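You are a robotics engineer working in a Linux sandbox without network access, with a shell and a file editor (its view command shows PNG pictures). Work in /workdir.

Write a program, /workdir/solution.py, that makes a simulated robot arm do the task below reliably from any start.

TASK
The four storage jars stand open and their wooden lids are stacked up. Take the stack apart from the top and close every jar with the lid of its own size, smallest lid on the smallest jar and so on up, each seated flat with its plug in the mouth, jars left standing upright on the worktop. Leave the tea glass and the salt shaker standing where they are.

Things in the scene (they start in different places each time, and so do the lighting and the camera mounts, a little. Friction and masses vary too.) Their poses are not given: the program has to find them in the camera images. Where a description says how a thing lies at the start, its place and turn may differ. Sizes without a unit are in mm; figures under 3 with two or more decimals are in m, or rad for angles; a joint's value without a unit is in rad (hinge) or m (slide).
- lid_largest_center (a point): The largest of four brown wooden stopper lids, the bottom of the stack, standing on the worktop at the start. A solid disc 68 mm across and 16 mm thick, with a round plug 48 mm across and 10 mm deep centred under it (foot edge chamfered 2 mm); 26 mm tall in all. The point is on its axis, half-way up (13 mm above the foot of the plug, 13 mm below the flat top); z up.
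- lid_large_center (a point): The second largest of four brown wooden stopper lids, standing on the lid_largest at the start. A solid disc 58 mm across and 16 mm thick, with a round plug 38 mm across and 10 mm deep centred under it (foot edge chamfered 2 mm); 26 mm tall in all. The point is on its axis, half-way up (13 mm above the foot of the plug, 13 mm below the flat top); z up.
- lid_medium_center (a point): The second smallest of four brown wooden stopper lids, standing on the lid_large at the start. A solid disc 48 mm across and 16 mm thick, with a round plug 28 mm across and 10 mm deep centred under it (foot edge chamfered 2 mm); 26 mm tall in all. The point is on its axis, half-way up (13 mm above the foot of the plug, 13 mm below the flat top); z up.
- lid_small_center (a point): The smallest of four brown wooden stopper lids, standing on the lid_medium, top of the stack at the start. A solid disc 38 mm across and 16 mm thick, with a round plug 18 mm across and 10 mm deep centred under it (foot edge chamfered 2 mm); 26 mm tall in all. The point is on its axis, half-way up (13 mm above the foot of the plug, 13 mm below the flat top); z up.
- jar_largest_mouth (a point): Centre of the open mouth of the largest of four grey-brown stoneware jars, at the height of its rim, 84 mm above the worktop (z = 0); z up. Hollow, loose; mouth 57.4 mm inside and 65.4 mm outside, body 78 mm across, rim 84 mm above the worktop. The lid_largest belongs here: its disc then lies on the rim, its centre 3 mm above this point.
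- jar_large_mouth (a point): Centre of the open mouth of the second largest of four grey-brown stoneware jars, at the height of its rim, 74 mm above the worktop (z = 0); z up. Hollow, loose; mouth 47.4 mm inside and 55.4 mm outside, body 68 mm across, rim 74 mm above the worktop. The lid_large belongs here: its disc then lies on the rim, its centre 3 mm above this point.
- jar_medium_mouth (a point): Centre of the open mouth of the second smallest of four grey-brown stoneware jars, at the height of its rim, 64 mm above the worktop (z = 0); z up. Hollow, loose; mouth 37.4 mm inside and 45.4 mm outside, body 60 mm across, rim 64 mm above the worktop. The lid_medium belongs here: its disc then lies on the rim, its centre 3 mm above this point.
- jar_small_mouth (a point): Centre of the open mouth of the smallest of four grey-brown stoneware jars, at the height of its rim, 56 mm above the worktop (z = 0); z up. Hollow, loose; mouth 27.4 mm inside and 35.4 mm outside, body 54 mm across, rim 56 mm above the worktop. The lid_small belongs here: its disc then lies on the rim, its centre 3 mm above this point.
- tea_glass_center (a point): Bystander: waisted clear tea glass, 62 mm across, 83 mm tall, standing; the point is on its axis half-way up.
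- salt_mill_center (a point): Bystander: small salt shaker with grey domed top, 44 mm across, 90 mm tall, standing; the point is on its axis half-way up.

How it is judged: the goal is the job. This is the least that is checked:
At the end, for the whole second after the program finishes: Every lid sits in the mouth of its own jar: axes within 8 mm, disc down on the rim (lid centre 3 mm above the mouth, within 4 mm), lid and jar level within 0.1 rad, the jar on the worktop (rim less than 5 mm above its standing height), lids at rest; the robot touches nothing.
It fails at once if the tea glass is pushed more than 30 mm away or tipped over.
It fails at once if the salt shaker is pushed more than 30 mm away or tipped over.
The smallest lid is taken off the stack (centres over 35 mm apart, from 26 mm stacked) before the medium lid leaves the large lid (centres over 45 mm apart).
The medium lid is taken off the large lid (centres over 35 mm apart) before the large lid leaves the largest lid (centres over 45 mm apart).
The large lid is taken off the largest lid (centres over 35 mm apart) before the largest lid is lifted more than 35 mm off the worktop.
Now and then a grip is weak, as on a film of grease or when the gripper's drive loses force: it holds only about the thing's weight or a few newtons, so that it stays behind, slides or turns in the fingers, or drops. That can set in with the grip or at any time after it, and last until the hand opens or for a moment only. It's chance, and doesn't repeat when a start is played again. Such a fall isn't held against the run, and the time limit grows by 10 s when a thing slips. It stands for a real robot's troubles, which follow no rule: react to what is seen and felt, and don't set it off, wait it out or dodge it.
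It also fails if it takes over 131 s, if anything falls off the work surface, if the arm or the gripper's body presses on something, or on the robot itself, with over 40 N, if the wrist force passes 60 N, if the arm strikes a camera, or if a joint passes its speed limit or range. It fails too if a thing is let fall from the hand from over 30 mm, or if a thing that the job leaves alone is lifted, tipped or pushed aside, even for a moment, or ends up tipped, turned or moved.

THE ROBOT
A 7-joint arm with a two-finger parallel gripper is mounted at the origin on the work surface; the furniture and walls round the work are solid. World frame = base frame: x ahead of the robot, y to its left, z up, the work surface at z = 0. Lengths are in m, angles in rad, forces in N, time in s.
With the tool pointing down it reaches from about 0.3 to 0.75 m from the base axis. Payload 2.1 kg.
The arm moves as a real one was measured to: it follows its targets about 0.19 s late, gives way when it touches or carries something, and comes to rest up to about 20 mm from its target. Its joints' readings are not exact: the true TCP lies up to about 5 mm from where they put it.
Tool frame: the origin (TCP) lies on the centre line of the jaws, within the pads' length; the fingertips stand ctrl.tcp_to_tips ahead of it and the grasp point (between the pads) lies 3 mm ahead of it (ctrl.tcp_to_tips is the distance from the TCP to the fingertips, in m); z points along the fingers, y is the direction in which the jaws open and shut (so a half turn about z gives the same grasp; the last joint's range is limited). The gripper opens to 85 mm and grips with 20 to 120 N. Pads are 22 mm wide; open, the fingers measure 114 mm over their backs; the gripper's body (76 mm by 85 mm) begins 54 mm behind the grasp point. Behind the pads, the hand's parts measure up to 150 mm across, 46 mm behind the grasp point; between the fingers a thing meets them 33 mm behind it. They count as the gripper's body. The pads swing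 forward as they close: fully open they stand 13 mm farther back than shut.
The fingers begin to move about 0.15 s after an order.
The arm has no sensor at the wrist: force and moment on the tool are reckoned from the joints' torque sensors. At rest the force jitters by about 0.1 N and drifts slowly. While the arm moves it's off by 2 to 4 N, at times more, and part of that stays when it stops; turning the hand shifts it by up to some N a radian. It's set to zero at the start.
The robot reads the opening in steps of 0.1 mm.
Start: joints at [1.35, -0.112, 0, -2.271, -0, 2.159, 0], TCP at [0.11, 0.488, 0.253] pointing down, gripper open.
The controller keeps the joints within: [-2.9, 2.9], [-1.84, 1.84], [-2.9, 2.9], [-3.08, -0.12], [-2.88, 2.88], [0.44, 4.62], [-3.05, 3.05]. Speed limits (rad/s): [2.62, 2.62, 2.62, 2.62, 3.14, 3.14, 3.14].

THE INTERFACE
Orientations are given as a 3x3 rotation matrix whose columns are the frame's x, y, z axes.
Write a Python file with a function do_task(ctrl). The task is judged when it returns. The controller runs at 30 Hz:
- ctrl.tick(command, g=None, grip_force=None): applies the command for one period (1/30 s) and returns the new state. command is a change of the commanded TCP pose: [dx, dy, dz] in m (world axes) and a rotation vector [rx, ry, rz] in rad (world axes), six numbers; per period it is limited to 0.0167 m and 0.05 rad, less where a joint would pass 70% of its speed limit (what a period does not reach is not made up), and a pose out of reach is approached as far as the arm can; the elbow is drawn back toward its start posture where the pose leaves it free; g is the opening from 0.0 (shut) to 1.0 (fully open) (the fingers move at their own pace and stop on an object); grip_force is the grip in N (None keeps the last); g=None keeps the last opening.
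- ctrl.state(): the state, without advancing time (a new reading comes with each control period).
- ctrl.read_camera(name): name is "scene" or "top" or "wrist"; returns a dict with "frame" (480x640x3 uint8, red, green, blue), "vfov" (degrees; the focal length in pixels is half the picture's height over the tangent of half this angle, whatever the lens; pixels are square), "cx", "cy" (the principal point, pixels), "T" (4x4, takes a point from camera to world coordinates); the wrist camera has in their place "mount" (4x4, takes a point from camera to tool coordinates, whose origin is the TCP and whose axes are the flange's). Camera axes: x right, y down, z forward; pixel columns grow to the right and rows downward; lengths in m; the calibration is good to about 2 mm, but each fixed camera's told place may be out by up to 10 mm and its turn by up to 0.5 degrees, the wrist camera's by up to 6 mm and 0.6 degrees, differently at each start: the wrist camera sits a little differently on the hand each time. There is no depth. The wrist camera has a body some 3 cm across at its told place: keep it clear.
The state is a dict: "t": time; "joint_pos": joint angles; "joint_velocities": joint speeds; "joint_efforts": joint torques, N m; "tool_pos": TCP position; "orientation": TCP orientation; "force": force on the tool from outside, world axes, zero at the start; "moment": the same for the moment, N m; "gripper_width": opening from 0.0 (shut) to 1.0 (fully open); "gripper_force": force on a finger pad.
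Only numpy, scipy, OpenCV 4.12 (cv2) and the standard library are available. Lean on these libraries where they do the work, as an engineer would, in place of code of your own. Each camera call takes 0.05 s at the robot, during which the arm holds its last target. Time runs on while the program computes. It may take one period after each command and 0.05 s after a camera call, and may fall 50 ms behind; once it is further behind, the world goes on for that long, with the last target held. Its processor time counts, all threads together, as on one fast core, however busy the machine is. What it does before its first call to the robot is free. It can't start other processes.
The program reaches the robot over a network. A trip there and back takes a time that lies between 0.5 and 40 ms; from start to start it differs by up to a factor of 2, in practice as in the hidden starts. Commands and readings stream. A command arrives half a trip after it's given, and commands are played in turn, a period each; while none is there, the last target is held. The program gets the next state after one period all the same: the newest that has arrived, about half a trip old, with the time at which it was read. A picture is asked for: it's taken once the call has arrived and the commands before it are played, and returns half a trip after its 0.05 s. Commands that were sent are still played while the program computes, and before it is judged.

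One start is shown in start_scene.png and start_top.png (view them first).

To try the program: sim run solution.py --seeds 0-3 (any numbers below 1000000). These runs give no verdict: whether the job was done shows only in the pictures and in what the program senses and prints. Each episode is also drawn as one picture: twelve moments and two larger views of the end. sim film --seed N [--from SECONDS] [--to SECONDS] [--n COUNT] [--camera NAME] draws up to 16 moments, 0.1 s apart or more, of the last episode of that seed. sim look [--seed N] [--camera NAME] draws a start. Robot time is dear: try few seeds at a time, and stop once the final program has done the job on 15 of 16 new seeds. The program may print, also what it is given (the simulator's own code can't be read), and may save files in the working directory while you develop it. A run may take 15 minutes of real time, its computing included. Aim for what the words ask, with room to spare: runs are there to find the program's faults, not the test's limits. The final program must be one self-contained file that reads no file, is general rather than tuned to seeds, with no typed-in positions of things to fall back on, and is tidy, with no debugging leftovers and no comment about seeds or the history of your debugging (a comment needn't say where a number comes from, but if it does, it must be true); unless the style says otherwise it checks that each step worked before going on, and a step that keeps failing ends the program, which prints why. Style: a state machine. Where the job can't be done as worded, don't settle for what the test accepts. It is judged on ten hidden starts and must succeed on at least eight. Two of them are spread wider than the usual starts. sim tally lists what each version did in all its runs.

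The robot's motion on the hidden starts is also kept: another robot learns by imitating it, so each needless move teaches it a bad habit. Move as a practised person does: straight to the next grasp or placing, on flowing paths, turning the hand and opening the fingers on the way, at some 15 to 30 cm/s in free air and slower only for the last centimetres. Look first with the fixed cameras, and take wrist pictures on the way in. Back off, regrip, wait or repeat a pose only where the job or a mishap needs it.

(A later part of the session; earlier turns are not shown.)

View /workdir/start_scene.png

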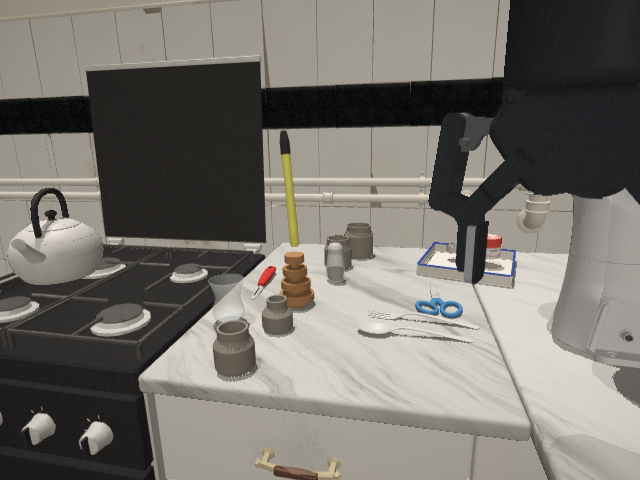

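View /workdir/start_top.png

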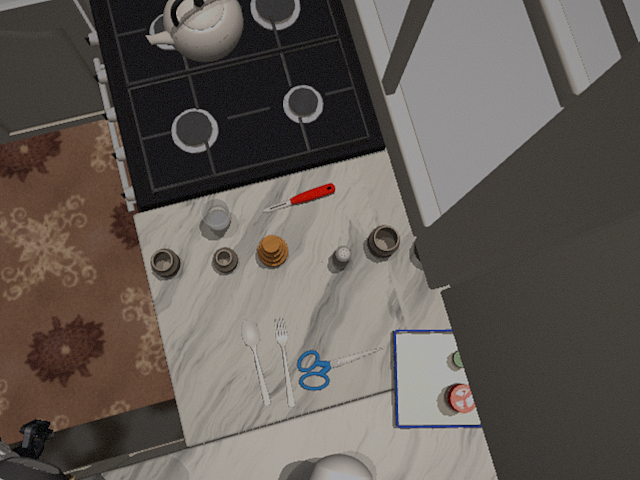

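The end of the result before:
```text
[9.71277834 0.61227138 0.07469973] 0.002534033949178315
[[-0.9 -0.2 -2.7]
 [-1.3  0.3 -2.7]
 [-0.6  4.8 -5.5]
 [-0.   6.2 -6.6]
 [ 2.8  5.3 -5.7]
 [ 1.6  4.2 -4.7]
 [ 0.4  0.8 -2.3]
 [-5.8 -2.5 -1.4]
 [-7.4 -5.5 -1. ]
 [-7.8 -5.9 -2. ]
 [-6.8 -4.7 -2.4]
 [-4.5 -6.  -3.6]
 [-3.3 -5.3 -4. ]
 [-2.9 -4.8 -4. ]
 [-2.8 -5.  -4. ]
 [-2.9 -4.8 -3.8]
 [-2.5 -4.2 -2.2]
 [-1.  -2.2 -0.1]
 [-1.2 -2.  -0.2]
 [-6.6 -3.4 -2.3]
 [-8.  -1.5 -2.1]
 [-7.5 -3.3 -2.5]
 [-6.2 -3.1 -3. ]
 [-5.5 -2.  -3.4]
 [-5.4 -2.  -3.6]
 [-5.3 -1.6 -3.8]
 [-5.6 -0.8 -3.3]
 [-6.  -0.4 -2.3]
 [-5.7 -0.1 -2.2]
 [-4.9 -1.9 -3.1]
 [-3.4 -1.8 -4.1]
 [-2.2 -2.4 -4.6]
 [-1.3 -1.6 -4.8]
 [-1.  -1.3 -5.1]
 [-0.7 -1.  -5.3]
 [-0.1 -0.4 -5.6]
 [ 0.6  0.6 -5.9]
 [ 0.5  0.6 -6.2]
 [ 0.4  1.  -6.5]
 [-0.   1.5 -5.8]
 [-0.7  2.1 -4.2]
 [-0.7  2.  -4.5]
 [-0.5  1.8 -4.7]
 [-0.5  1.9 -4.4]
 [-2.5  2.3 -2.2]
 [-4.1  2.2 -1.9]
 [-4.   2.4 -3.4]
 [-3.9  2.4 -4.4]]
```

```bash
cd /workdir; cat > dev/a3.py <<'E'
import pickle,numpy as np,cv2,glob
rows=[]
F=sorted(glob.glob('data/p2_*'))
for k in (4,7,8,9):
    log,pics=pickle.load(open(F[k],'rb'))
    w=[c for c in pics if c['name']=='wrist']
    r=[]
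    for c in (pics[0],w[5],w[-1]):
        im=cv2.GaussianBlur(c['frame'].astype('f4'),(0,0),1.0)+2
        ch=np.log(im[...,0]/im[...,2]); m=np.median(ch); print(m)
        r.append(np.hstack([c['frame'][...,::-1],cv2.cvtColor(np.clip((ch-m)*400+100,0,255).astype('u1'),8)]))
    rows.append(np.hstack(r))
cv2.imwrite('o.png',cv2.resize(np.vstack(rows),None,fx=.55,fy=.55,interpolation=cv2.INTER_AREA))
ims=[]
for f in F[:6]:
    log,pics=pickle.load(open(f,'rb')); ims.append(cv2.resize(pics[2]['frame'][290:480,120:600,::-1],None,fx=2,fy=2,interpolation=cv2.INTER_CUBIC))
im=np.vstack([np.hstack(ims[i:i+2]) for i in(0,2,4)])
cv2.imwrite('o2.png',(255*(im/255.)**.6).astype('u1'))
E
python3 dev/a3.py
```

View /workdir/o.png

View /workdir/o2.png

```text
0.06286521
0.0636275
0.06442105
0.054834574
0.059080333
0.06127555
0.10735874
0.14814605
0.14876747
0.0879706
0.08620561
0.08882602
```

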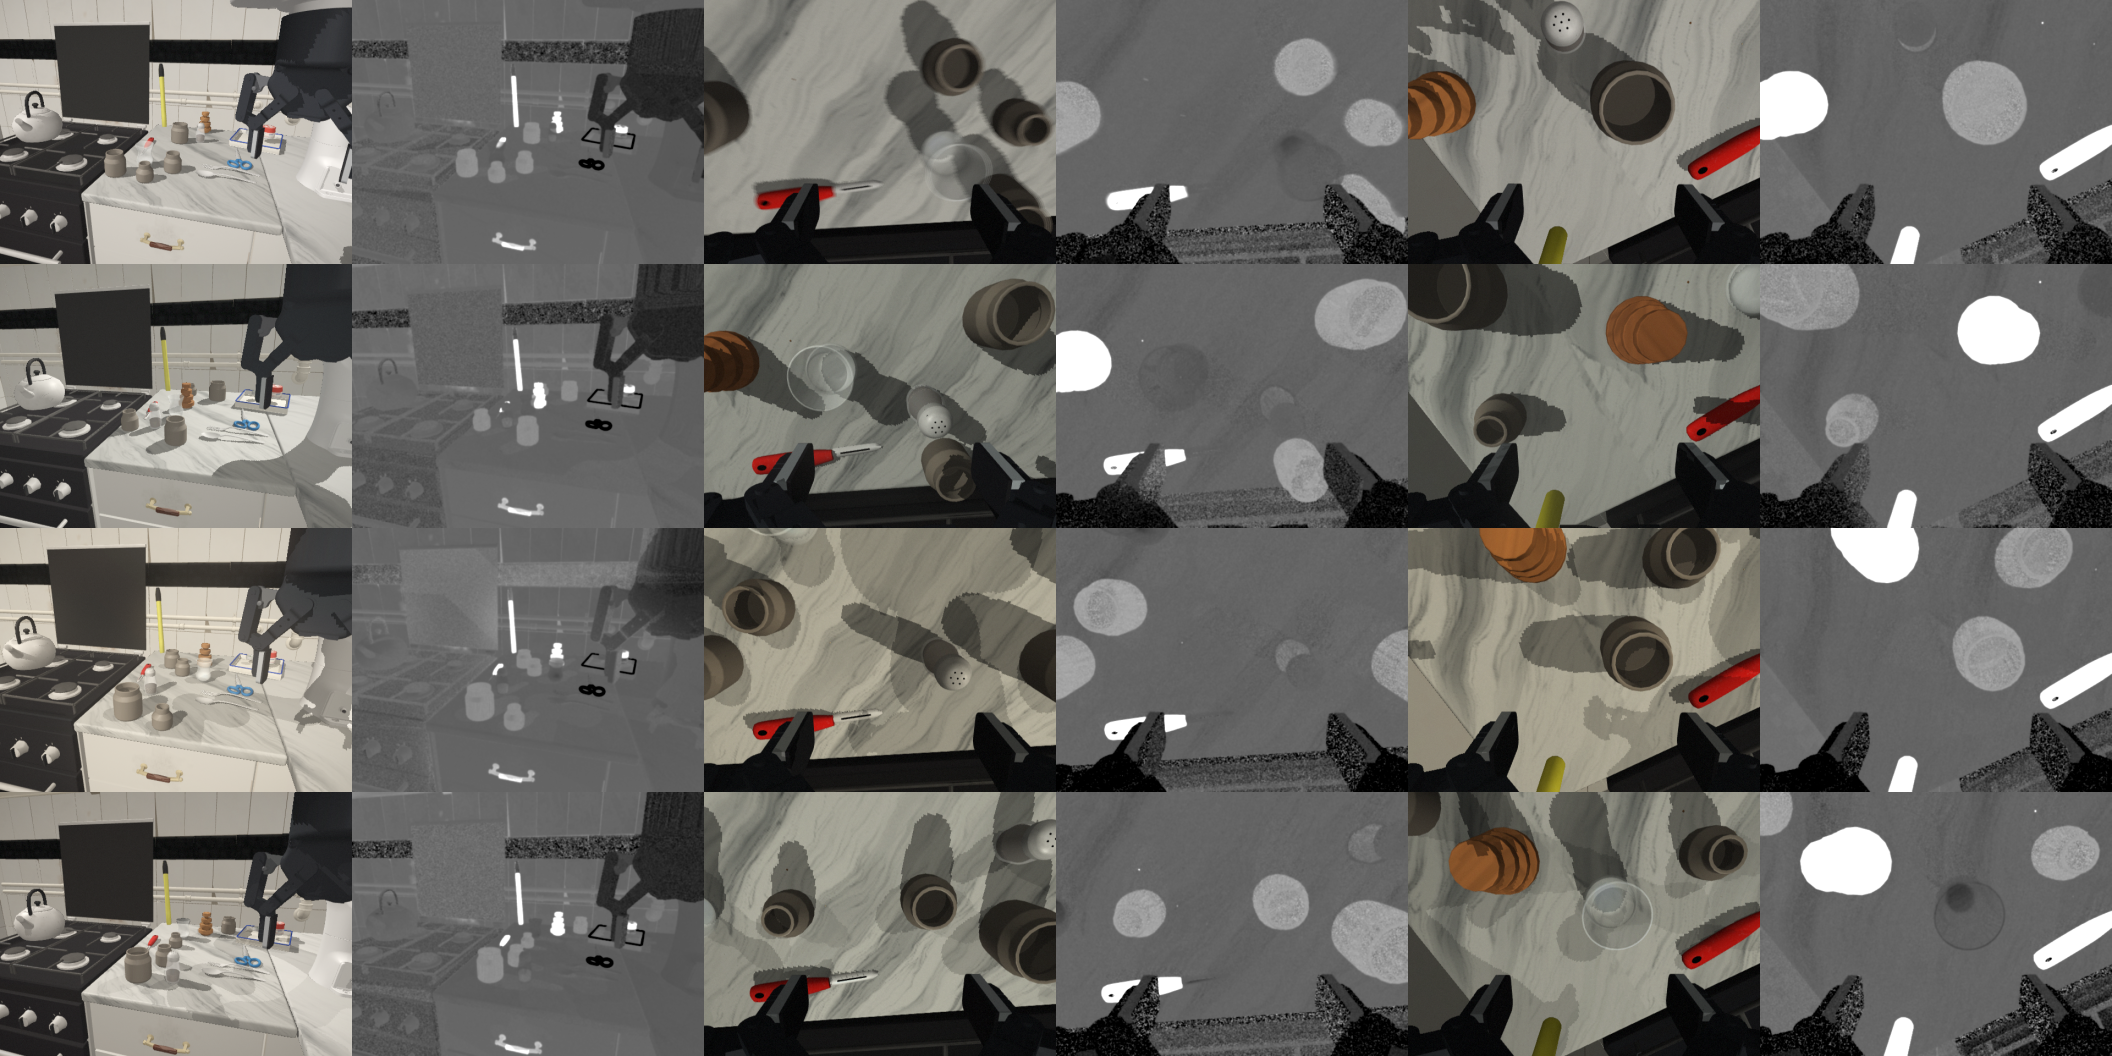

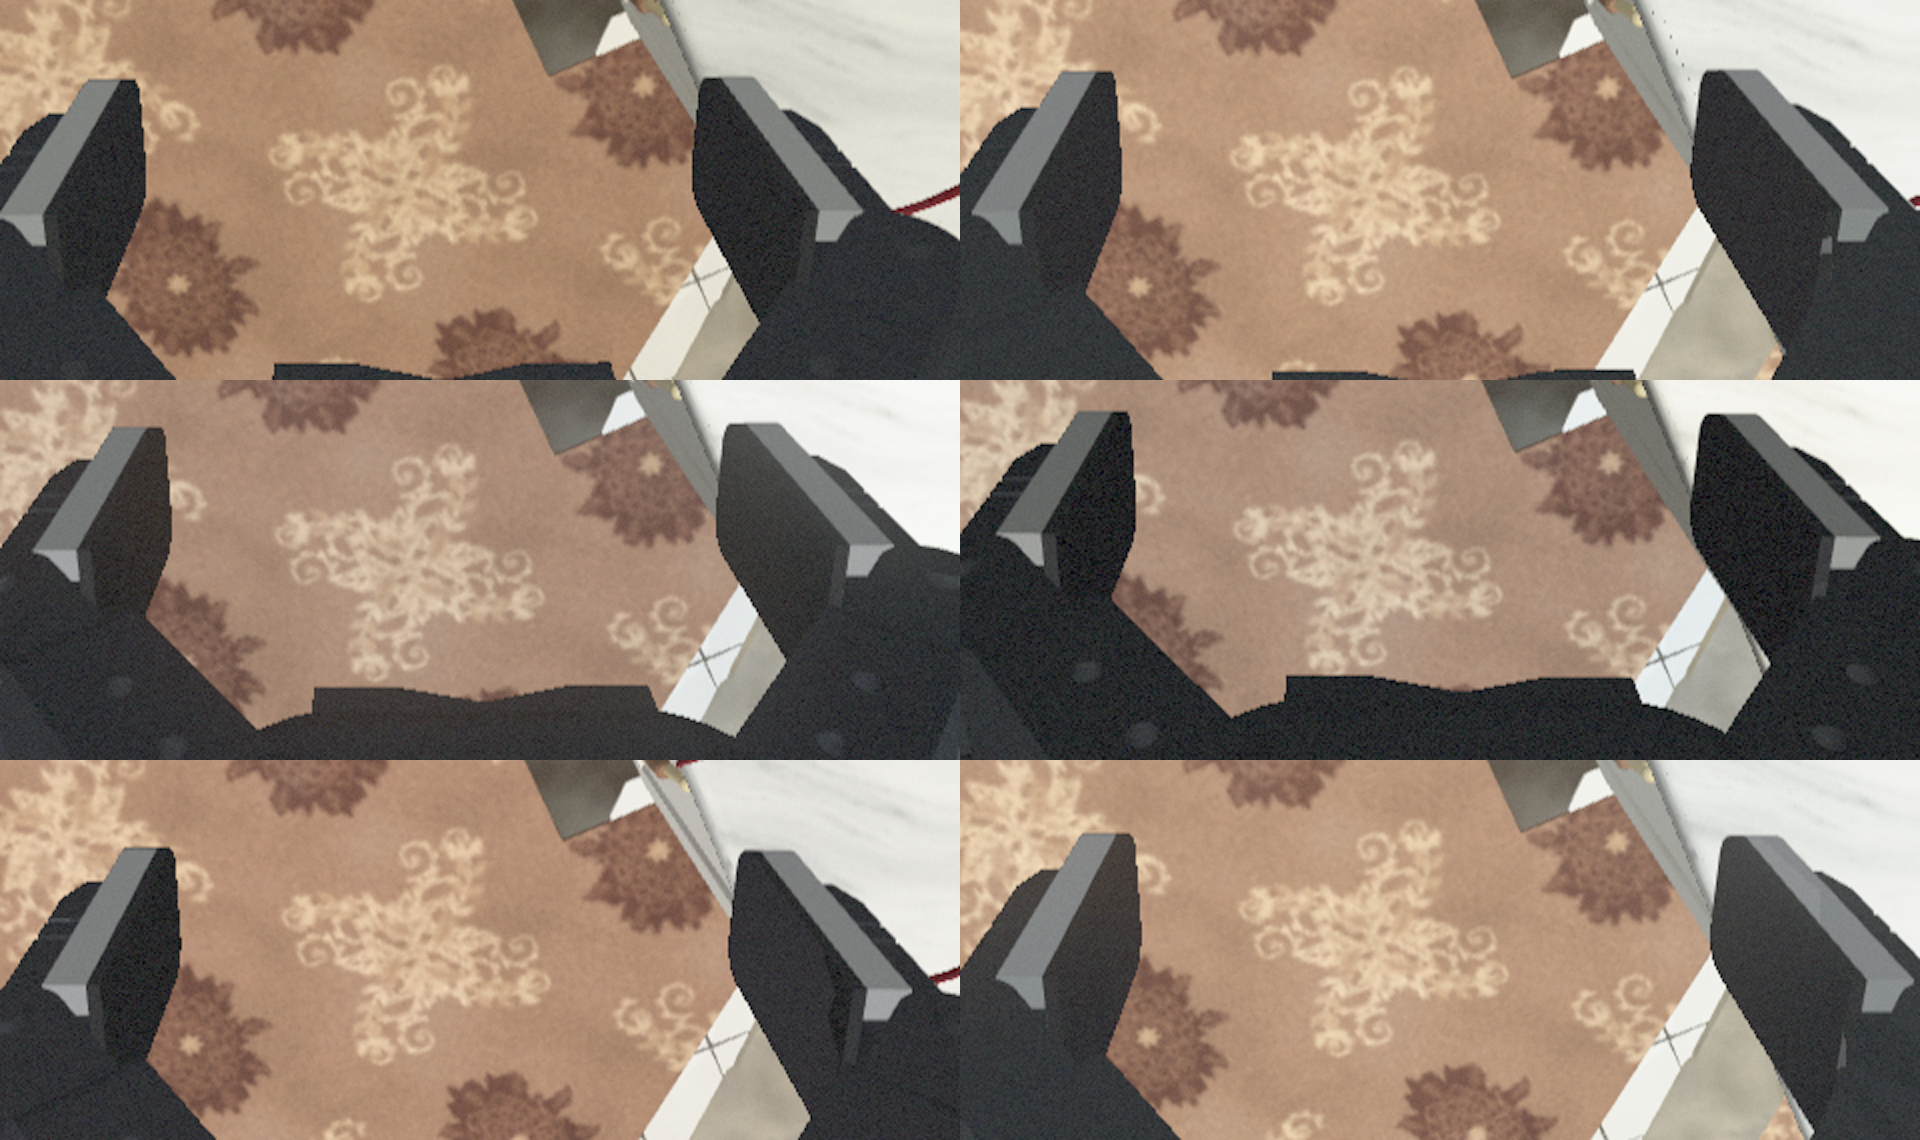

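```bash
cd /workdir; cat > dev/vis.py <<'E'
import cv2
import numpy as np
from scipy.spatial.transform import Rotation

cv2.setNumThreads(1)

# ---------------------------------------------------------------- the things
NAMES = ("small", "medium", "large", "largest")
LID_R = (0.019, 0.024, 0.029, 0.034)
LID_H, PLUG_H = 0.026, 0.010
JAR_R = (0.027, 0.030, 0.034, 0.039)
JAR_H = (0.056, 0.064, 0.074, 0.084)
NECK_R = (0.0177, 0.0227, 0.0277, 0.0327)


def outline(*corners):
    """A round body as a pile of circles, rows of (radius, height), from its profile's corners."""
    rows = [np.linspace(a, b, int(abs(b[1] - a[1]) / 0.005) + 2) for a, b in zip(corners, corners[1:])]
    return np.unique(np.vstack(rows).round(6), axis=0)


def jar_outline(i, neck=0.014, shoulder=0.028, foot=0.003):
    r, n, h = JAR_R[i], NECK_R[i], JAR_H[i]
    return outline((r - foot, 0), (r, foot), (r, h - shoulder), (n, h - neck), (n, h))


def lid_outline(i):
    r = LID_R[i]
    return outline((r - 0.012, 0), (r - 0.010, 0.002), (r - 0.010, PLUG_H), (r, PLUG_H), (r, LID_H))


def stack_outline(top):
    return np.vstack([lid_outline(i) + (0, (3 - i) * LID_H) for i in range(top, 4)])


def sample(image, uv):
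    uv = np.asarray(uv, np.float32)
    flat = uv.reshape(-1, uv.shape[-2], 2)
    return cv2.remap(image, flat, None, cv2.INTER_LINEAR, borderMode=cv2.BORDER_REPLICATE).reshape(uv.shape[:-1])


class View:
    """One picture with its pose, sorted into stoneware and wood by log(red / blue), which shadows leave alone."""

    def __init__(self, shot, pose):
        f = 240 / np.tan(np.radians(shot["vfov"]) / 2)
        self.f, self.c = f, np.array([shot["cx"], shot["cy"]])
        self.R, self.o = pose[:3, :3], pose[:3, 3]
        self.frame = shot["frame"]
        red, green, blue = cv2.split(cv2.GaussianBlur(self.frame.astype(np.float32), (5, 5), 0.9) + 2)
        self.grey = green
        tint = cv2.log(red / blue)
        t, g = tint[::8, ::8], green[::8, ::8]
        plain = t[(g > 0.6 * np.percentile(g, 90)) & (t < 0.4)]
        white = float(np.median(plain)) if plain.size else 0.0
        self.tint = tint - white
        self.excess = red - blue * np.float32(np.exp(white))
        self.free = np.ones(green.shape, np.uint8)
        hue = green / red
        k = np.ones((3, 3), np.uint8)
        self.wood = cv2.morphologyEx(((self.tint > 0.5) & (hue > 0.42) & (hue < 0.8)).astype(np.uint8), cv2.MORPH_OPEN, k)
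        self.vivid = cv2.dilate((self.tint > 0.42).astype(np.uint8), k, iterations=2)
        stone = (cv2.blur(self.tint, (3, 3)) > 0.085) & (self.vivid == 0) & (green > 14)
        self.stone = cv2.morphologyEx(stone.astype(np.uint8), cv2.MORPH_OPEN, k, iterations=2)

    def rays(self, uv):
        """Sideways run of each pixel's ray for a metre of descent."""
        d = np.concatenate([(uv - self.c) / self.f, np.ones(uv.shape[:-1] + (1,))], -1) @ self.R.T
        return d[..., :2] / np.maximum(-d[..., 2:], 1e-3)

    def at_height(self, uv, z):
        return self.o[:2] + self.rays(np.asarray(uv, float)) * (self.o[2] - z)

    def project(self, points):
        q = (points - self.o) @ self.R
        return q[..., :2] / np.maximum(q[..., 2:], 1e-3) * self.f + self.c

    def edges(self, mask, min_area):
        """For each patch of the mask, the stretches of its border that lie against plain background."""
        found = []
        steps = np.arange(-5, 5.1, 0.5)
        for contour in cv2.findContours(mask, cv2.RETR_LIST, cv2.CHAIN_APPROX_NONE)[0]:
            if cv2.contourArea(contour, True) > -min_area:
                continue
            c = contour[:, 0].astype(float)
            along = np.roll(c, -4, 0) - np.roll(c, 4, 0)
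            keep = slice(None, None, max(1, len(c) // 110))
            c, along = c[keep], along[keep]
            n = along[:, ::-1] * (-1, 1) / (np.linalg.norm(along, axis=1, keepdims=True) + 1e-9)
            across = sample(self.excess, c[:, None] + n[:, None] * steps[:, None])
            inner, outer = across[:, 3:7].mean(1), across[:, -3:].mean(1)
            shift = np.clip((across[:, 6:-2] - outer[:, None]) / np.maximum(inner - outer, 1)[:, None], 0, 1).sum(1) * 0.5 - 2.25
            beyond = c + 4.5 * n
            good = ((beyond > 2) & (beyond < (637, 477))).all(1) & (inner - outer > 3)
            good &= (sample(self.tint, beyond) < 0.25) & (sample(self.free, beyond) > 0) & (sample(self.free, c) > 0)
            if good.sum() >= 12:
                found.append(((c + n * shift[:, None])[good], n[good]))
        return found


class Fit:
    """A round upright body fitted to border pixels: `place` is the foot of its axis."""

    def __init__(self, view, border, shape, place, free_height=False, reach=6.0, rounds=6):
        uv, normal = border
        t = view.rays(uv)
        du, dv = view.rays(uv + (1, 0)) - t, view.rays(uv + (0, 1)) - t
        place, rows = np.array(place, float), np.arange(len(uv))
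        prior = np.diag([1e3, 1e3, 3e4 if free_height else 1e12])
        start = place.copy()
        for width in np.geomspace(reach, 1.0, rounds):
            drop = view.o[2] - place[2] - shape[:, 1]
            centres, radii = (place[:2] - view.o[:2]) / drop[:, None], shape[:, 0] / drop
            gap = np.hypot(t[:, :1] - centres[:, 0], t[:, 1:] - centres[:, 1]) - radii
            k = gap.argmin(1)
            n = t - centres[k]
            n /= np.linalg.norm(n, axis=1, keepdims=True) + 1e-12
            grad = np.stack([(n * du).sum(1), (n * dv).sum(1)], 1)
            per_pixel = np.linalg.norm(grad, axis=1) + 1e-12
            miss = gap[rows, k] / per_pixel
            facing = (grad * normal).sum(1) / per_pixel > 0.8
            J = np.column_stack([n, (n * centres[k]).sum(1) + radii[k]]) / (drop[k] * per_pixel)[:, None]
            w = facing / (1 + (miss / width) ** 2) ** 2
            A = J.T @ (J * w[:, None])
            place += np.linalg.solve(A + prior, J.T @ (w * miss) + prior @ (start - place))
        self.place, self.miss, self.circle = place, miss, k
        self.on = facing & (np.abs(miss) < 1.5)
        self.support = w.sum()
        self.share = self.support / len(uv)
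        self.arc = len(np.unique(np.floor(np.arctan2(*normal[self.on].T) / (np.pi / 12)))) / 24
        self.info = A * min(1.0, 15 / max(self.support, 1)) / 0.7 ** 2


def first_guess(view, border, shape):
    """The place most border pixels agree on, were they on the outline of this shape."""
    uv, normal = border
    t = view.rays(uv)
    n = view.rays(uv + normal[:, ::-1] * (-1, 1)) - t
    n = n[:, ::-1] * (1, -1) / (np.linalg.norm(n, axis=1, keepdims=True) + 1e-12)
    n *= np.sign((n * (view.rays(uv + normal) - t)).sum(1))[:, None]
    drop = view.o[2] - shape[:, 1]
    k = ((n * t).sum(1)[:, None] * drop - shape[:, 0]).argmin(1)
    votes = view.o[:2] + t * drop[k, None] - n * shape[k, :1]
    near = np.linalg.norm(votes[:, None] - votes, axis=2) < 0.010
    return np.append(votes[near[near.sum(1).argmax()]].mean(0), 0.0)


def pose_of(state):
    T = np.eye(4)
    T[:3, :3], T[:3, 3] = state["orientation"], state["tool_pos"]
    return T
E
cat > dev/t1.py <<'E'
import sys; sys.path.insert(0,'dev')
from vis import *
import pickle,glob,time
np.set_printoptions(precision=1,suppress=True,linewidth=170)
F=sorted(glob.glob('data/p1_*'))+sorted(glob.glob('data/p2_*'))
ims=[]
for f in F:
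    log,pics=pickle.load(open(f,'rb')); print(f)
    row=[]
    for c in (pics[1],pics[0]):
        t0=time.time(); v=View(c,c['T']); t1=time.time()
        im=cv2.resize(c['frame'][...,::-1],None,fx=2,fy=2)
        for kind,mask,shapes in (('jar',v.stone,[jar_outline(i) for i in range(4)]),('wood',v.wood,[stack_outline(0)])):
          for b in v.edges(mask,60):
            p=v.at_height(b[0].mean(0),0.04)
            if not(0.33<p[0]<0.78 and -0.35<p[1]<0.42): continue
            for q in b[0]: cv2.circle(im,tuple((q*2+.5).round().astype(int)),1,(0,0,255),-1)
            fits=[Fit(v,b,s,first_guess(v,b,s),reach=3) for s in shapes]
            k=np.argmax([x.support for x in fits])
            print('  ',c['name'],kind,k,fits[k].place*1000,[round(x.share,2) for x in fits],round(fits[k].arc,2),len(b[0]),np.median(fits[k].miss).round(2))
        row.append(im[260:700,280:960] if c['name']=='top' else im[380:820,320:860])
    ims.append(np.hstack(row))
print(t1-t0,time.time()-t1)
cv2.imwrite('o.png',cv2.resize(np.vstack([np.hstack(ims[i:i+2]) for i in range(0,14,2)]),None,fx=.75,fy=.75,interpolation=cv2.INTER_AREA))
E
python3 dev/t1.py
```

View /workdir/o.png

```text
data/p1_0_314473.pkl
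   top jar 3 [434.1 303.8  -0. ] [np.float64(0.18), np.float64(0.21), np.float64(0.26), np.float64(0.84)] 1.0 107 -0.2
   top jar 2 [515.  182.5  -0. ] [np.float64(0.27), np.float64(0.35), np.float64(0.83), np.float64(0.25)] 1.0 86 -0.25
   top jar 1 [ 537.7 -225.9   -0. ] [np.float64(0.45), np.float64(0.49), np.float64(0.37), np.float64(0.3)] 0.54 55 -0.4
   top jar 0 [ 686.8 -104.    -0. ] [np.float64(0.67), np.float64(0.38), np.float64(0.25), np.float64(0.19)] 1.0 64 -0.45
   top wood 0 [427.3  40.2  -0. ] [np.float64(0.75)] 1.0 85 -0.37
data/p1_1_314473.pkl
   top jar 3 [ 458.7 -227.1    0. ] [np.float64(0.28), np.float64(0.32), np.float64(0.36), np.float64(0.37)] 0.42 50 -0.67
   top jar 2 [452.1 304.4  -0. ] [np.float64(0.25), np.float64(0.33), np.float64(0.67), np.float64(0.23)] 1.0 90 -0.44
   top jar 0 [ 500.4 -129.    -0. ] [np.float64(0.75), np.float64(0.29), np.float64(0.22), np.float64(0.21)] 1.0 66 -0.35
   top jar 1 [547.  -46.5  -0. ] [np.float64(0.3), np.float64(0.84), np.float64(0.26), np.float64(0.19)] 1.0 76 -0.2
   top wood 0 [516.9 201.4  -0. ] [np.float64(0.78)] 1.0 88 -0.3
   scene jar 2 [458.2 296.2  -0. ] [np.float64(0.17), np.float64(0.34), np.float64(0.61), np.float64(0.29)] 0.67 126 -0.5
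   scene jar 0 [ 504. -120.   -0.] [np.float64(0.58), np.float64(0.34), np.float64(0.33), np.float64(0.32)] 0.92 63 -0.42
   scene jar 3 [ 465.  -214.4   -0. ] [np.float64(0.19), np.float64(0.26), np.float64(0.3), np.float64(0.48)] 0.75 102 -0.62
   scene wood 0 [517.9 206.   -0. ] [np.float64(0.4)] 0.67 119 -0.72
data/p1_2_314473.pkl
   top jar 0 [497.7 -12.8  -0. ] [np.float64(0.68), np.float64(0.32), np.float64(0.26), np.float64(0.22)] 1.0 64 -0.37
   top jar 2 [539.2 206.2  -0. ] [np.float64(0.22), np.float64(0.33), np.float64(0.8), np.float64(0.25)] 1.0 85 -0.29
   top jar 1 [560.4 322.5  -0. ] [np.float64(0.31), np.float64(0.77), np.float64(0.3), np.float64(0.26)] 1.0 75 -0.23
   top jar 3 [ 642.8 -131.1   -0. ] [np.float64(0.15), np.float64(0.23), np.float64(0.39), np.float64(0.6)] 0.88 99 -0.37
   top wood 0 [ 532.2 -166.5   -0. ] [np.float64(0.66)] 0.96 85 -0.32
   scene jar 1 [538.  331.4  -0. ] [np.float64(0.36), np.float64(0.41), np.float64(0.28), np.float64(0.21)] 0.75 129 -0.91
   scene jar 2 [516.8 219.4  -0. ] [np.float64(0.2), np.float64(0.38), np.float64(0.42), np.float64(0.24)] 0.71 120 -0.8
   scene jar 0 [476.8  11.2  -0. ] [np.float64(0.61), np.float64(0.49), np.float64(0.44), np.float64(0.39)] 0.71 44 -0.24
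   scene jar 1 [452.4  44.1  -0. ] [np.float64(0.43), np.float64(0.52), np.float64(0.49), np.float64(0.4)] 0.33 18 -0.32
   scene jar 1 [618.2 -92.7  -0. ] [np.float64(0.48), np.float64(0.61), np.float64(0.36), np.float64(0.37)] 0.71 53 -0.13
   scene jar 3 [602.  -81.9  -0. ] [np.float64(0.3), np.float64(0.28), np.float64(0.34), np.float64(0.45)] 0.42 31 -0.46
   scene wood 0 [ 508.  -135.6   -0. ] [np.float64(0.28)] 0.75 109 -0.93
data/p2_00_11919.pkl
   top jar 2 [346.1 382.9   0. ] [np.float64(0.69), np.float64(0.73), np.float64(0.74), np.float64(0.72)] 0.33 12 0.01
   top jar 2 [429.9 267.8  -0. ] [np.float64(0.24), np.float64(0.23), np.float64(0.6), np.float64(0.23)] 1.0 85 -0.53
   top jar 0 [465.1 107.4  -0. ] [np.float64(0.83), np.float64(0.46), np.float64(0.31), np.float64(0.27)] 0.92 50 -0.16
   top jar 3 [604.  189.7  -0. ] [np.float64(0.17), np.float64(0.21), np.float64(0.27), np.float64(0.7)] 1.0 102 -0.36
   top wood 0 [ 571.7 -177.6   -0. ] [np.float64(0.56)] 0.75 68 -0.29
   scene jar 3 [604.7 183.1  -0. ] [np.float64(0.5), np.float64(0.72), np.float64(0.79), np.float64(0.82)] 0.38 32 -0.01
   scene wood 0 [492.5 198.7  -0. ] [np.float64(0.2)] 0.29 43 -0.37
data/p2_01_13731.pkl
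   top jar 2 [ 444.9 -198.3   -0. ] [np.float64(0.27), np.float64(0.4), np.float64(0.73), np.float64(0.32)] 0.88 70 -0.29
   top jar 0 [468.  187.7  -0. ] [np.float64(0.77), np.float64(0.33), np.float64(0.2), np.float64(0.25)] 1.0 66 -0.34
   top jar 1 [541.8 109.7  -0. ] [np.float64(0.28), np.float64(0.73), np.float64(0.31), np.float64(0.25)] 1.0 75 -0.42
   top jar 3 [550.2 268.2  -0. ] [np.float64(0.15), np.float64(0.2), np.float64(0.3), np.float64(0.73)] 1.0 103 -0.27
   scene jar 3 [553.4 274.8  -0. ] [np.float64(0.78), np.float64(0.75), np.float64(0.76), np.float64(0.8)] 0.33 19 0.1
   scene jar 3 [550.5 279.3  -0. ] [np.float64(0.35), np.float64(0.41), np.float64(0.35), np.float64(0.7)] 0.54 38 -0.1
   scene jar 3 [490. 219.   0.] [np.float64(0.39), np.float64(0.5), np.float64(0.62), np.float64(0.64)] 0.21 20 -0.17
   scene jar 2 [ 447.5 -191.7    0. ] [np.float64(0.33), np.float64(0.55), np.float64(0.75), np.float64(0.61)] 0.42 29 0.08
   scene jar 1 [ 452.8 -222.8   -0. ] [np.float64(0.64), np.float64(0.75), np.float64(0.65), np.float64(0.69)] 0.46 14 0.03
   scene wood 0 [ 627.6 -251.1   -0. ] [np.float64(0.5)] 1.0 100 -0.04
data/p2_02_14338.pkl
   top jar 3 [327.5 381.6   0. ] [np.float64(0.3), np.float64(0.33), np.float64(0.33), np.float64(0.36)] 0.04 29 0.65
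   top jar 0 [409.8 -78.   -0. ] [np.float64(0.65), np.float64(0.22), np.float64(0.28), np.float64(0.24)] 1.0 66 -0.53
   top jar 2 [480.  304.4  -0. ] [np.float64(0.25), np.float64(0.32), np.float64(0.62), np.float64(0.23)] 1.0 91 -0.5
   top jar 1 [582.4 245.   -0. ] [np.float64(0.34), np.float64(0.53), np.float64(0.27), np.float64(0.19)] 1.0 77 -0.65
   top wood 0 [466.2 184.1  -0. ] [np.float64(0.64)] 1.0 85 -0.49
   top wood 0 [527.7 427.7   0. ] [np.float64(0.21)] 0.04 46 4.35
   scene jar 1 [594.  237.8  -0. ] [np.float64(0.22), np.float64(0.49), np.float64(0.27), np.float64(0.19)] 0.71 69 -0.03
data/p2_03_14122.pkl
   top jar 3 [416.4 400.4   0. ] [np.float64(0.1), np.float64(0.09), np.float64(0.1), np.float64(0.11)] 0.12 31 21.29
   top jar 0 [430.6 275.5  -0. ] [np.float64(0.56), np.float64(0.29), np.float64(0.23), np.float64(0.21)] 1.0 67 -0.59
   top jar 1 [ 474.3 -122.8   -0. ] [np.float64(0.27), np.float64(0.65), np.float64(0.25), np.float64(0.17)] 1.0 75 -0.48
   top jar 3 [556.6 -24.8  -0. ] [np.float64(0.18), np.float64(0.13), np.float64(0.31), np.float64(0.7)] 1.0 102 -0.41
   top jar 2 [ 635.3 -144.    -0. ] [np.float64(0.27), np.float64(0.35), np.float64(0.54), np.float64(0.25)] 0.83 80 -0.47
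   top wood 0 [563.5 228.6  -0. ] [np.float64(0.51)] 0.88 84 -0.56
   top wood 0 [568.2 433.5   0. ] [np.float64(0.33)] 0.21 42 0.7
   scene jar 0 [438.9 273.4  -0. ] [np.float64(0.82), np.float64(0.21), np.float64(0.29), np.float64(0.26)] 1.0 109 -0.1
   scene jar 3 [570.3 -30.8   0. ] [np.float64(0.15), np.float64(0.14), np.float64(0.28), np.float64(0.36)] 0.62 124 0.13
   scene wood 0 [572.8 226.5  -0. ] [np.float64(0.58)] 0.96 155 -0.08
data/p2_04_11898.pkl
   top jar 1 [427.7 165.   -0. ] [np.float64(0.26), np.float64(0.82), np.float64(0.26), np.float64(0.18)] 1.0 75 -0.3
   top jar 0 [473.  260.8  -0. ] [np.float64(0.72), np.float64(0.3), np.float64(0.21), np.float64(0.21)] 1.0 67 -0.37
   top jar 2 [578.4 275.4  -0. ] [np.float64(0.2), np.float64(0.21), np.float64(0.78), np.float64(0.23)] 1.0 91 -0.24
   top jar 3 [534.  -97.6  -0. ] [np.float64(0.17), np.float64(0.21), np.float64(0.32), np.float64(0.72)] 1.0 102 -0.39
   scene jar 0 [481.8 260.2  -0. ] [np.float64(0.63), np.float64(0.33), np.float64(0.28), np.float64(0.17)] 1.0 90 -0.33
   scene jar 1 [436.8 164.1  -0. ] [np.float64(0.36), np.float64(0.7), np.float64(0.31), np.float64(0.25)] 1.0 103 -0.34
   scene jar 2 [585.1 276.2  -0. ] [np.float64(0.19), np.float64(0.3), np.float64(0.72), np.float64(0.32)] 1.0 140 -0.39
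   scene jar 3 [661.5  31.3   0. ] [np.float64(0.42), np.float64(0.43), np.float64(0.44), np.float64(0.45)] 0.33 23 -0.4
   scene jar 3 [543.1 -97.6  -0. ] [np.float64(0.17), np.float64(0.23), np.float64(0.36), np.float64(0.68)] 0.96 103 -0.34
   scene wood 0 [ 498.1 -290.7   -0. ] [np.float64(0.32)] 0.83 94 -0.5
data/p2_05_13495.pkl
   top jar 1 [368.2 304.8  -0. ] [np.float64(0.19), np.float64(0.76), np.float64(0.29), np.float64(0.21)] 1.0 76 -0.31
   top jar 3 [487.4 -83.4  -0. ] [np.float64(0.33), np.float64(0.34), np.float64(0.46), np.float64(0.8)] 0.62 52 -0.05
   top jar 0 [498.7 311.9  -0. ] [np.float64(0.67), np.float64(0.38), np.float64(0.25), np.float64(0.21)] 1.0 62 -0.46
   scene jar 1 [354.  294.8  -0. ] [np.float64(0.24), np.float64(0.76), np.float64(0.3), np.float64(0.14)] 1.0 145 -0.2
   scene jar 0 [484.9 300.7  -0. ] [np.float64(0.72), np.float64(0.3), np.float64(0.25), np.float64(0.21)] 0.96 103 -0.24
   scene jar 3 [472.  -94.5  -0. ] [np.float64(0.11), np.float64(0.15), np.float64(0.22), np.float64(0.42)] 0.79 138 0.16
   scene wood 0 [ 470.2 -257.3    0. ] [np.float64(0.44)] 1.0 105 -0.11
data/p2_06_13017.pkl
   top jar 3 [329.2 372.1   0. ] [np.float64(0.46), np.float64(0.48), np.float64(0.51), np.float64(0.56)] 0.25 19 0.02
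   top jar 3 [ 403.3 -242.9   -0. ] [np.float64(0.25), np.float64(0.21), np.float64(0.32), np.float64(0.48)] 0.75 97 -0.47
   top jar 1 [439.6 255.8  -0. ] [np.float64(0.23), np.float64(0.74), np.float64(0.24), np.float64(0.18)] 1.0 77 -0.33
   top jar 2 [523.1   3.3  -0. ] [np.float64(0.24), np.float64(0.31), np.float64(0.75), np.float64(0.24)] 1.0 87 -0.38
   top jar 0 [546.8 342.3  -0. ] [np.float64(0.63), np.float64(0.05), np.float64(0.25), np.float64(0.17)] 1.0 68 -0.51
   top wood 0 [ 538.5 -210.5   -0. ] [np.float64(0.5)] 0.54 59 -0.25
   top wood 0 [565.8 429.1   0. ] [np.float64(0.29)] 0.12 49 2.54
   scene jar 0 [542.5 360.8  -0. ] [np.float64(0.5), np.float64(0.22), np.float64(0.23), np.float64(0.19)] 1.0 120 -0.64
   scene jar 1 [438.5 277.5  -0. ] [np.float64(0.36), np.float64(0.4), np.float64(0.27), np.float64(0.22)] 0.88 129 -0.87
   scene jar 2 [516.2  36.8  -0. ] [np.float64(0.29), np.float64(0.25), np.float64(0.36), np.float64(0.34)] 0.71 108 -1.03
   scene jar 3 [ 398.8 -195.2   -0. ] [np.float64(0.17), np.float64(0.26), np.float64(0.37), np.float64(0.43)] 0.71 100 -0.84
   scene wood 0 [ 530.  -163.7   -0. ] [np.float64(0.29)] 0.79 105 -0.79
data/p2_07_12077.pkl
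   top jar 2 [416.7 205.5  -0. ] [np.float64(0.19), np.float64(0.24), np.float64(0.8), np.float64(0.26)] 1.0 86 -0.32
   top jar 1 [602.3 195.6  -0. ] [np.float64(0.25), np.float64(0.77), np.float64(0.26), np.float64(0.16)] 1.0 76 -0.32
   top wood 0 [520.5 -85.8  -0. ] [np.float64(0.84)] 1.0 84 -0.21
   scene jar 3 [424.9 198.4   0. ] [np.float64(0.73), np.float64(0.77), np.float64(0.81), np.float64(0.84)] 0.42 25 0.1
   scene jar 0 [616.7 166.9  -0. ] [np.float64(0.89), np.float64(0.76), np.float64(0.84), np.float64(0.73)] 0.29 12 0.03
   scene wood 0 [522.7 -99.2   0. ] [np.float64(0.47)] 0.96 114 0.06
data/p2_08_12616.pkl
   top jar 0 [388.5 305.1  -0. ] [np.float64(0.6), np.float64(0.29), np.float64(0.25), np.float64(0.21)] 1.0 73 -0.45
   top jar 1 [493.8 -41.2  -0. ] [np.float64(0.2), np.float64(0.79), np.float64(0.21), np.float64(0.2)] 1.0 73 -0.28
   top jar 3 [497.8 303.8  -0. ] [np.float64(0.13), np.float64(0.19), np.float64(0.3), np.float64(0.76)] 1.0 104 -0.26
   top jar 2 [ 574. -103.   -0.] [np.float64(0.22), np.float64(0.31), np.float64(0.81), np.float64(0.27)] 1.0 86 -0.27
   top wood 0 [ 446.8 -175.7   -0. ] [np.float64(0.71)] 1.0 86 -0.39
   scene jar 0 [378.7 309.5  -0. ] [np.float64(0.54), np.float64(0.24), np.float64(0.18), np.float64(0.12)] 1.0 115 -0.61
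   scene jar 3 [487.3 308.2  -0. ] [np.float64(0.11), np.float64(0.13), np.float64(0.18), np.float64(0.75)] 1.0 191 -0.25
   scene jar 1 [485.2 -33.7  -0. ] [np.float64(0.22), np.float64(0.35), np.float64(0.31), np.float64(0.13)] 0.71 139 0.3
data/p2_09_12278.pkl
   top jar 2 [338.7 374.5   0. ] [np.float64(0.74), np.float64(0.78), np.float64(0.82), np.float64(0.78)] 0.29 13 -0.08
   top jar 1 [ 398.8 -285.3   -0. ] [np.float64(0.42), np.float64(0.47), np.float64(0.4), np.float64(0.32)] 0.54 43 -0.36
   top jar 0 [481.2 154.5   0. ] [np.float64(0.51), np.float64(0.4), np.float64(0.29), np.float64(0.26)] 0.79 57 -0.19
   top jar 0 [528.2  -0.5  -0. ] [np.float64(0.51), np.float64(0.29), np.float64(0.22), np.float64(0.19)] 1.0 74 -0.54
   top jar 3 [503.5 270.2  -0. ] [np.float64(0.15), np.float64(0.21), np.float64(0.31), np.float64(0.62)] 1.0 99 -0.43
   top wood 0 [ 481.3 -207.1   -0. ] [np.float64(0.63)] 0.88 79 -0.23
   scene jar 3 [495.9 271.1  -0. ] [np.float64(0.12), np.float64(0.13), np.float64(0.24), np.float64(0.51)] 0.83 177 -0.63
   scene jar 2 [450.2 188.7  -0. ] [np.float64(0.25), np.float64(0.23), np.float64(0.25), np.float64(0.2)] 0.33 150 -0.02
   scene jar 2 [ 386.2 -275.8   -0. ] [np.float64(0.28), np.float64(0.36), np.float64(0.55), np.float64(0.37)] 0.92 80 -0.44
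   scene wood 0 [ 469.3 -198.3   -0. ] [np.float64(0.4)] 0.92 115 -0.35
data/p2_10_11928.pkl
   top jar 3 [326.6 386.5   0. ] [np.float64(0.43), np.float64(0.46), np.float64(0.49), np.float64(0.54)] 0.29 21 0.18
   top jar 2 [ 452.  -157.3   -0. ] [np.float64(0.42), np.float64(0.39), np.float64(0.5), np.float64(0.28)] 0.79 80 -0.56
   top jar 0 [500.7 260.3  -0. ] [np.float64(0.53), np.float64(0.31), np.float64(0.23), np.float64(0.2)] 1.0 63 -0.63
   top jar 3 [546.  -51.5  -0. ] [np.float64(0.13), np.float64(0.14), np.float64(0.28), np.float64(0.55)] 1.0 98 -0.57
   top wood 0 [510.1  73.   -0. ] [np.float64(0.75)] 1.0 83 -0.33
   scene jar 0 [500.5 274.5  -0. ] [np.float64(0.53), np.float64(0.33), np.float64(0.21), np.float64(0.22)] 0.75 87 -0.49
   scene jar 3 [539.5  -6.8  -0. ] [np.float64(0.29), np.float64(0.52), np.float64(0.69), np.float64(0.74)] 0.5 55 -0.09
   scene jar 2 [ 455.4 -128.5   -0. ] [np.float64(0.21), np.float64(0.41), np.float64(0.41), np.float64(0.35)] 0.75 88 -0.77
   scene wood 0 [512.8  98.2  -0. ] [np.float64(0.37)] 0.67 125 -0.71
0.015294790267944336 0.05917215347290039
```

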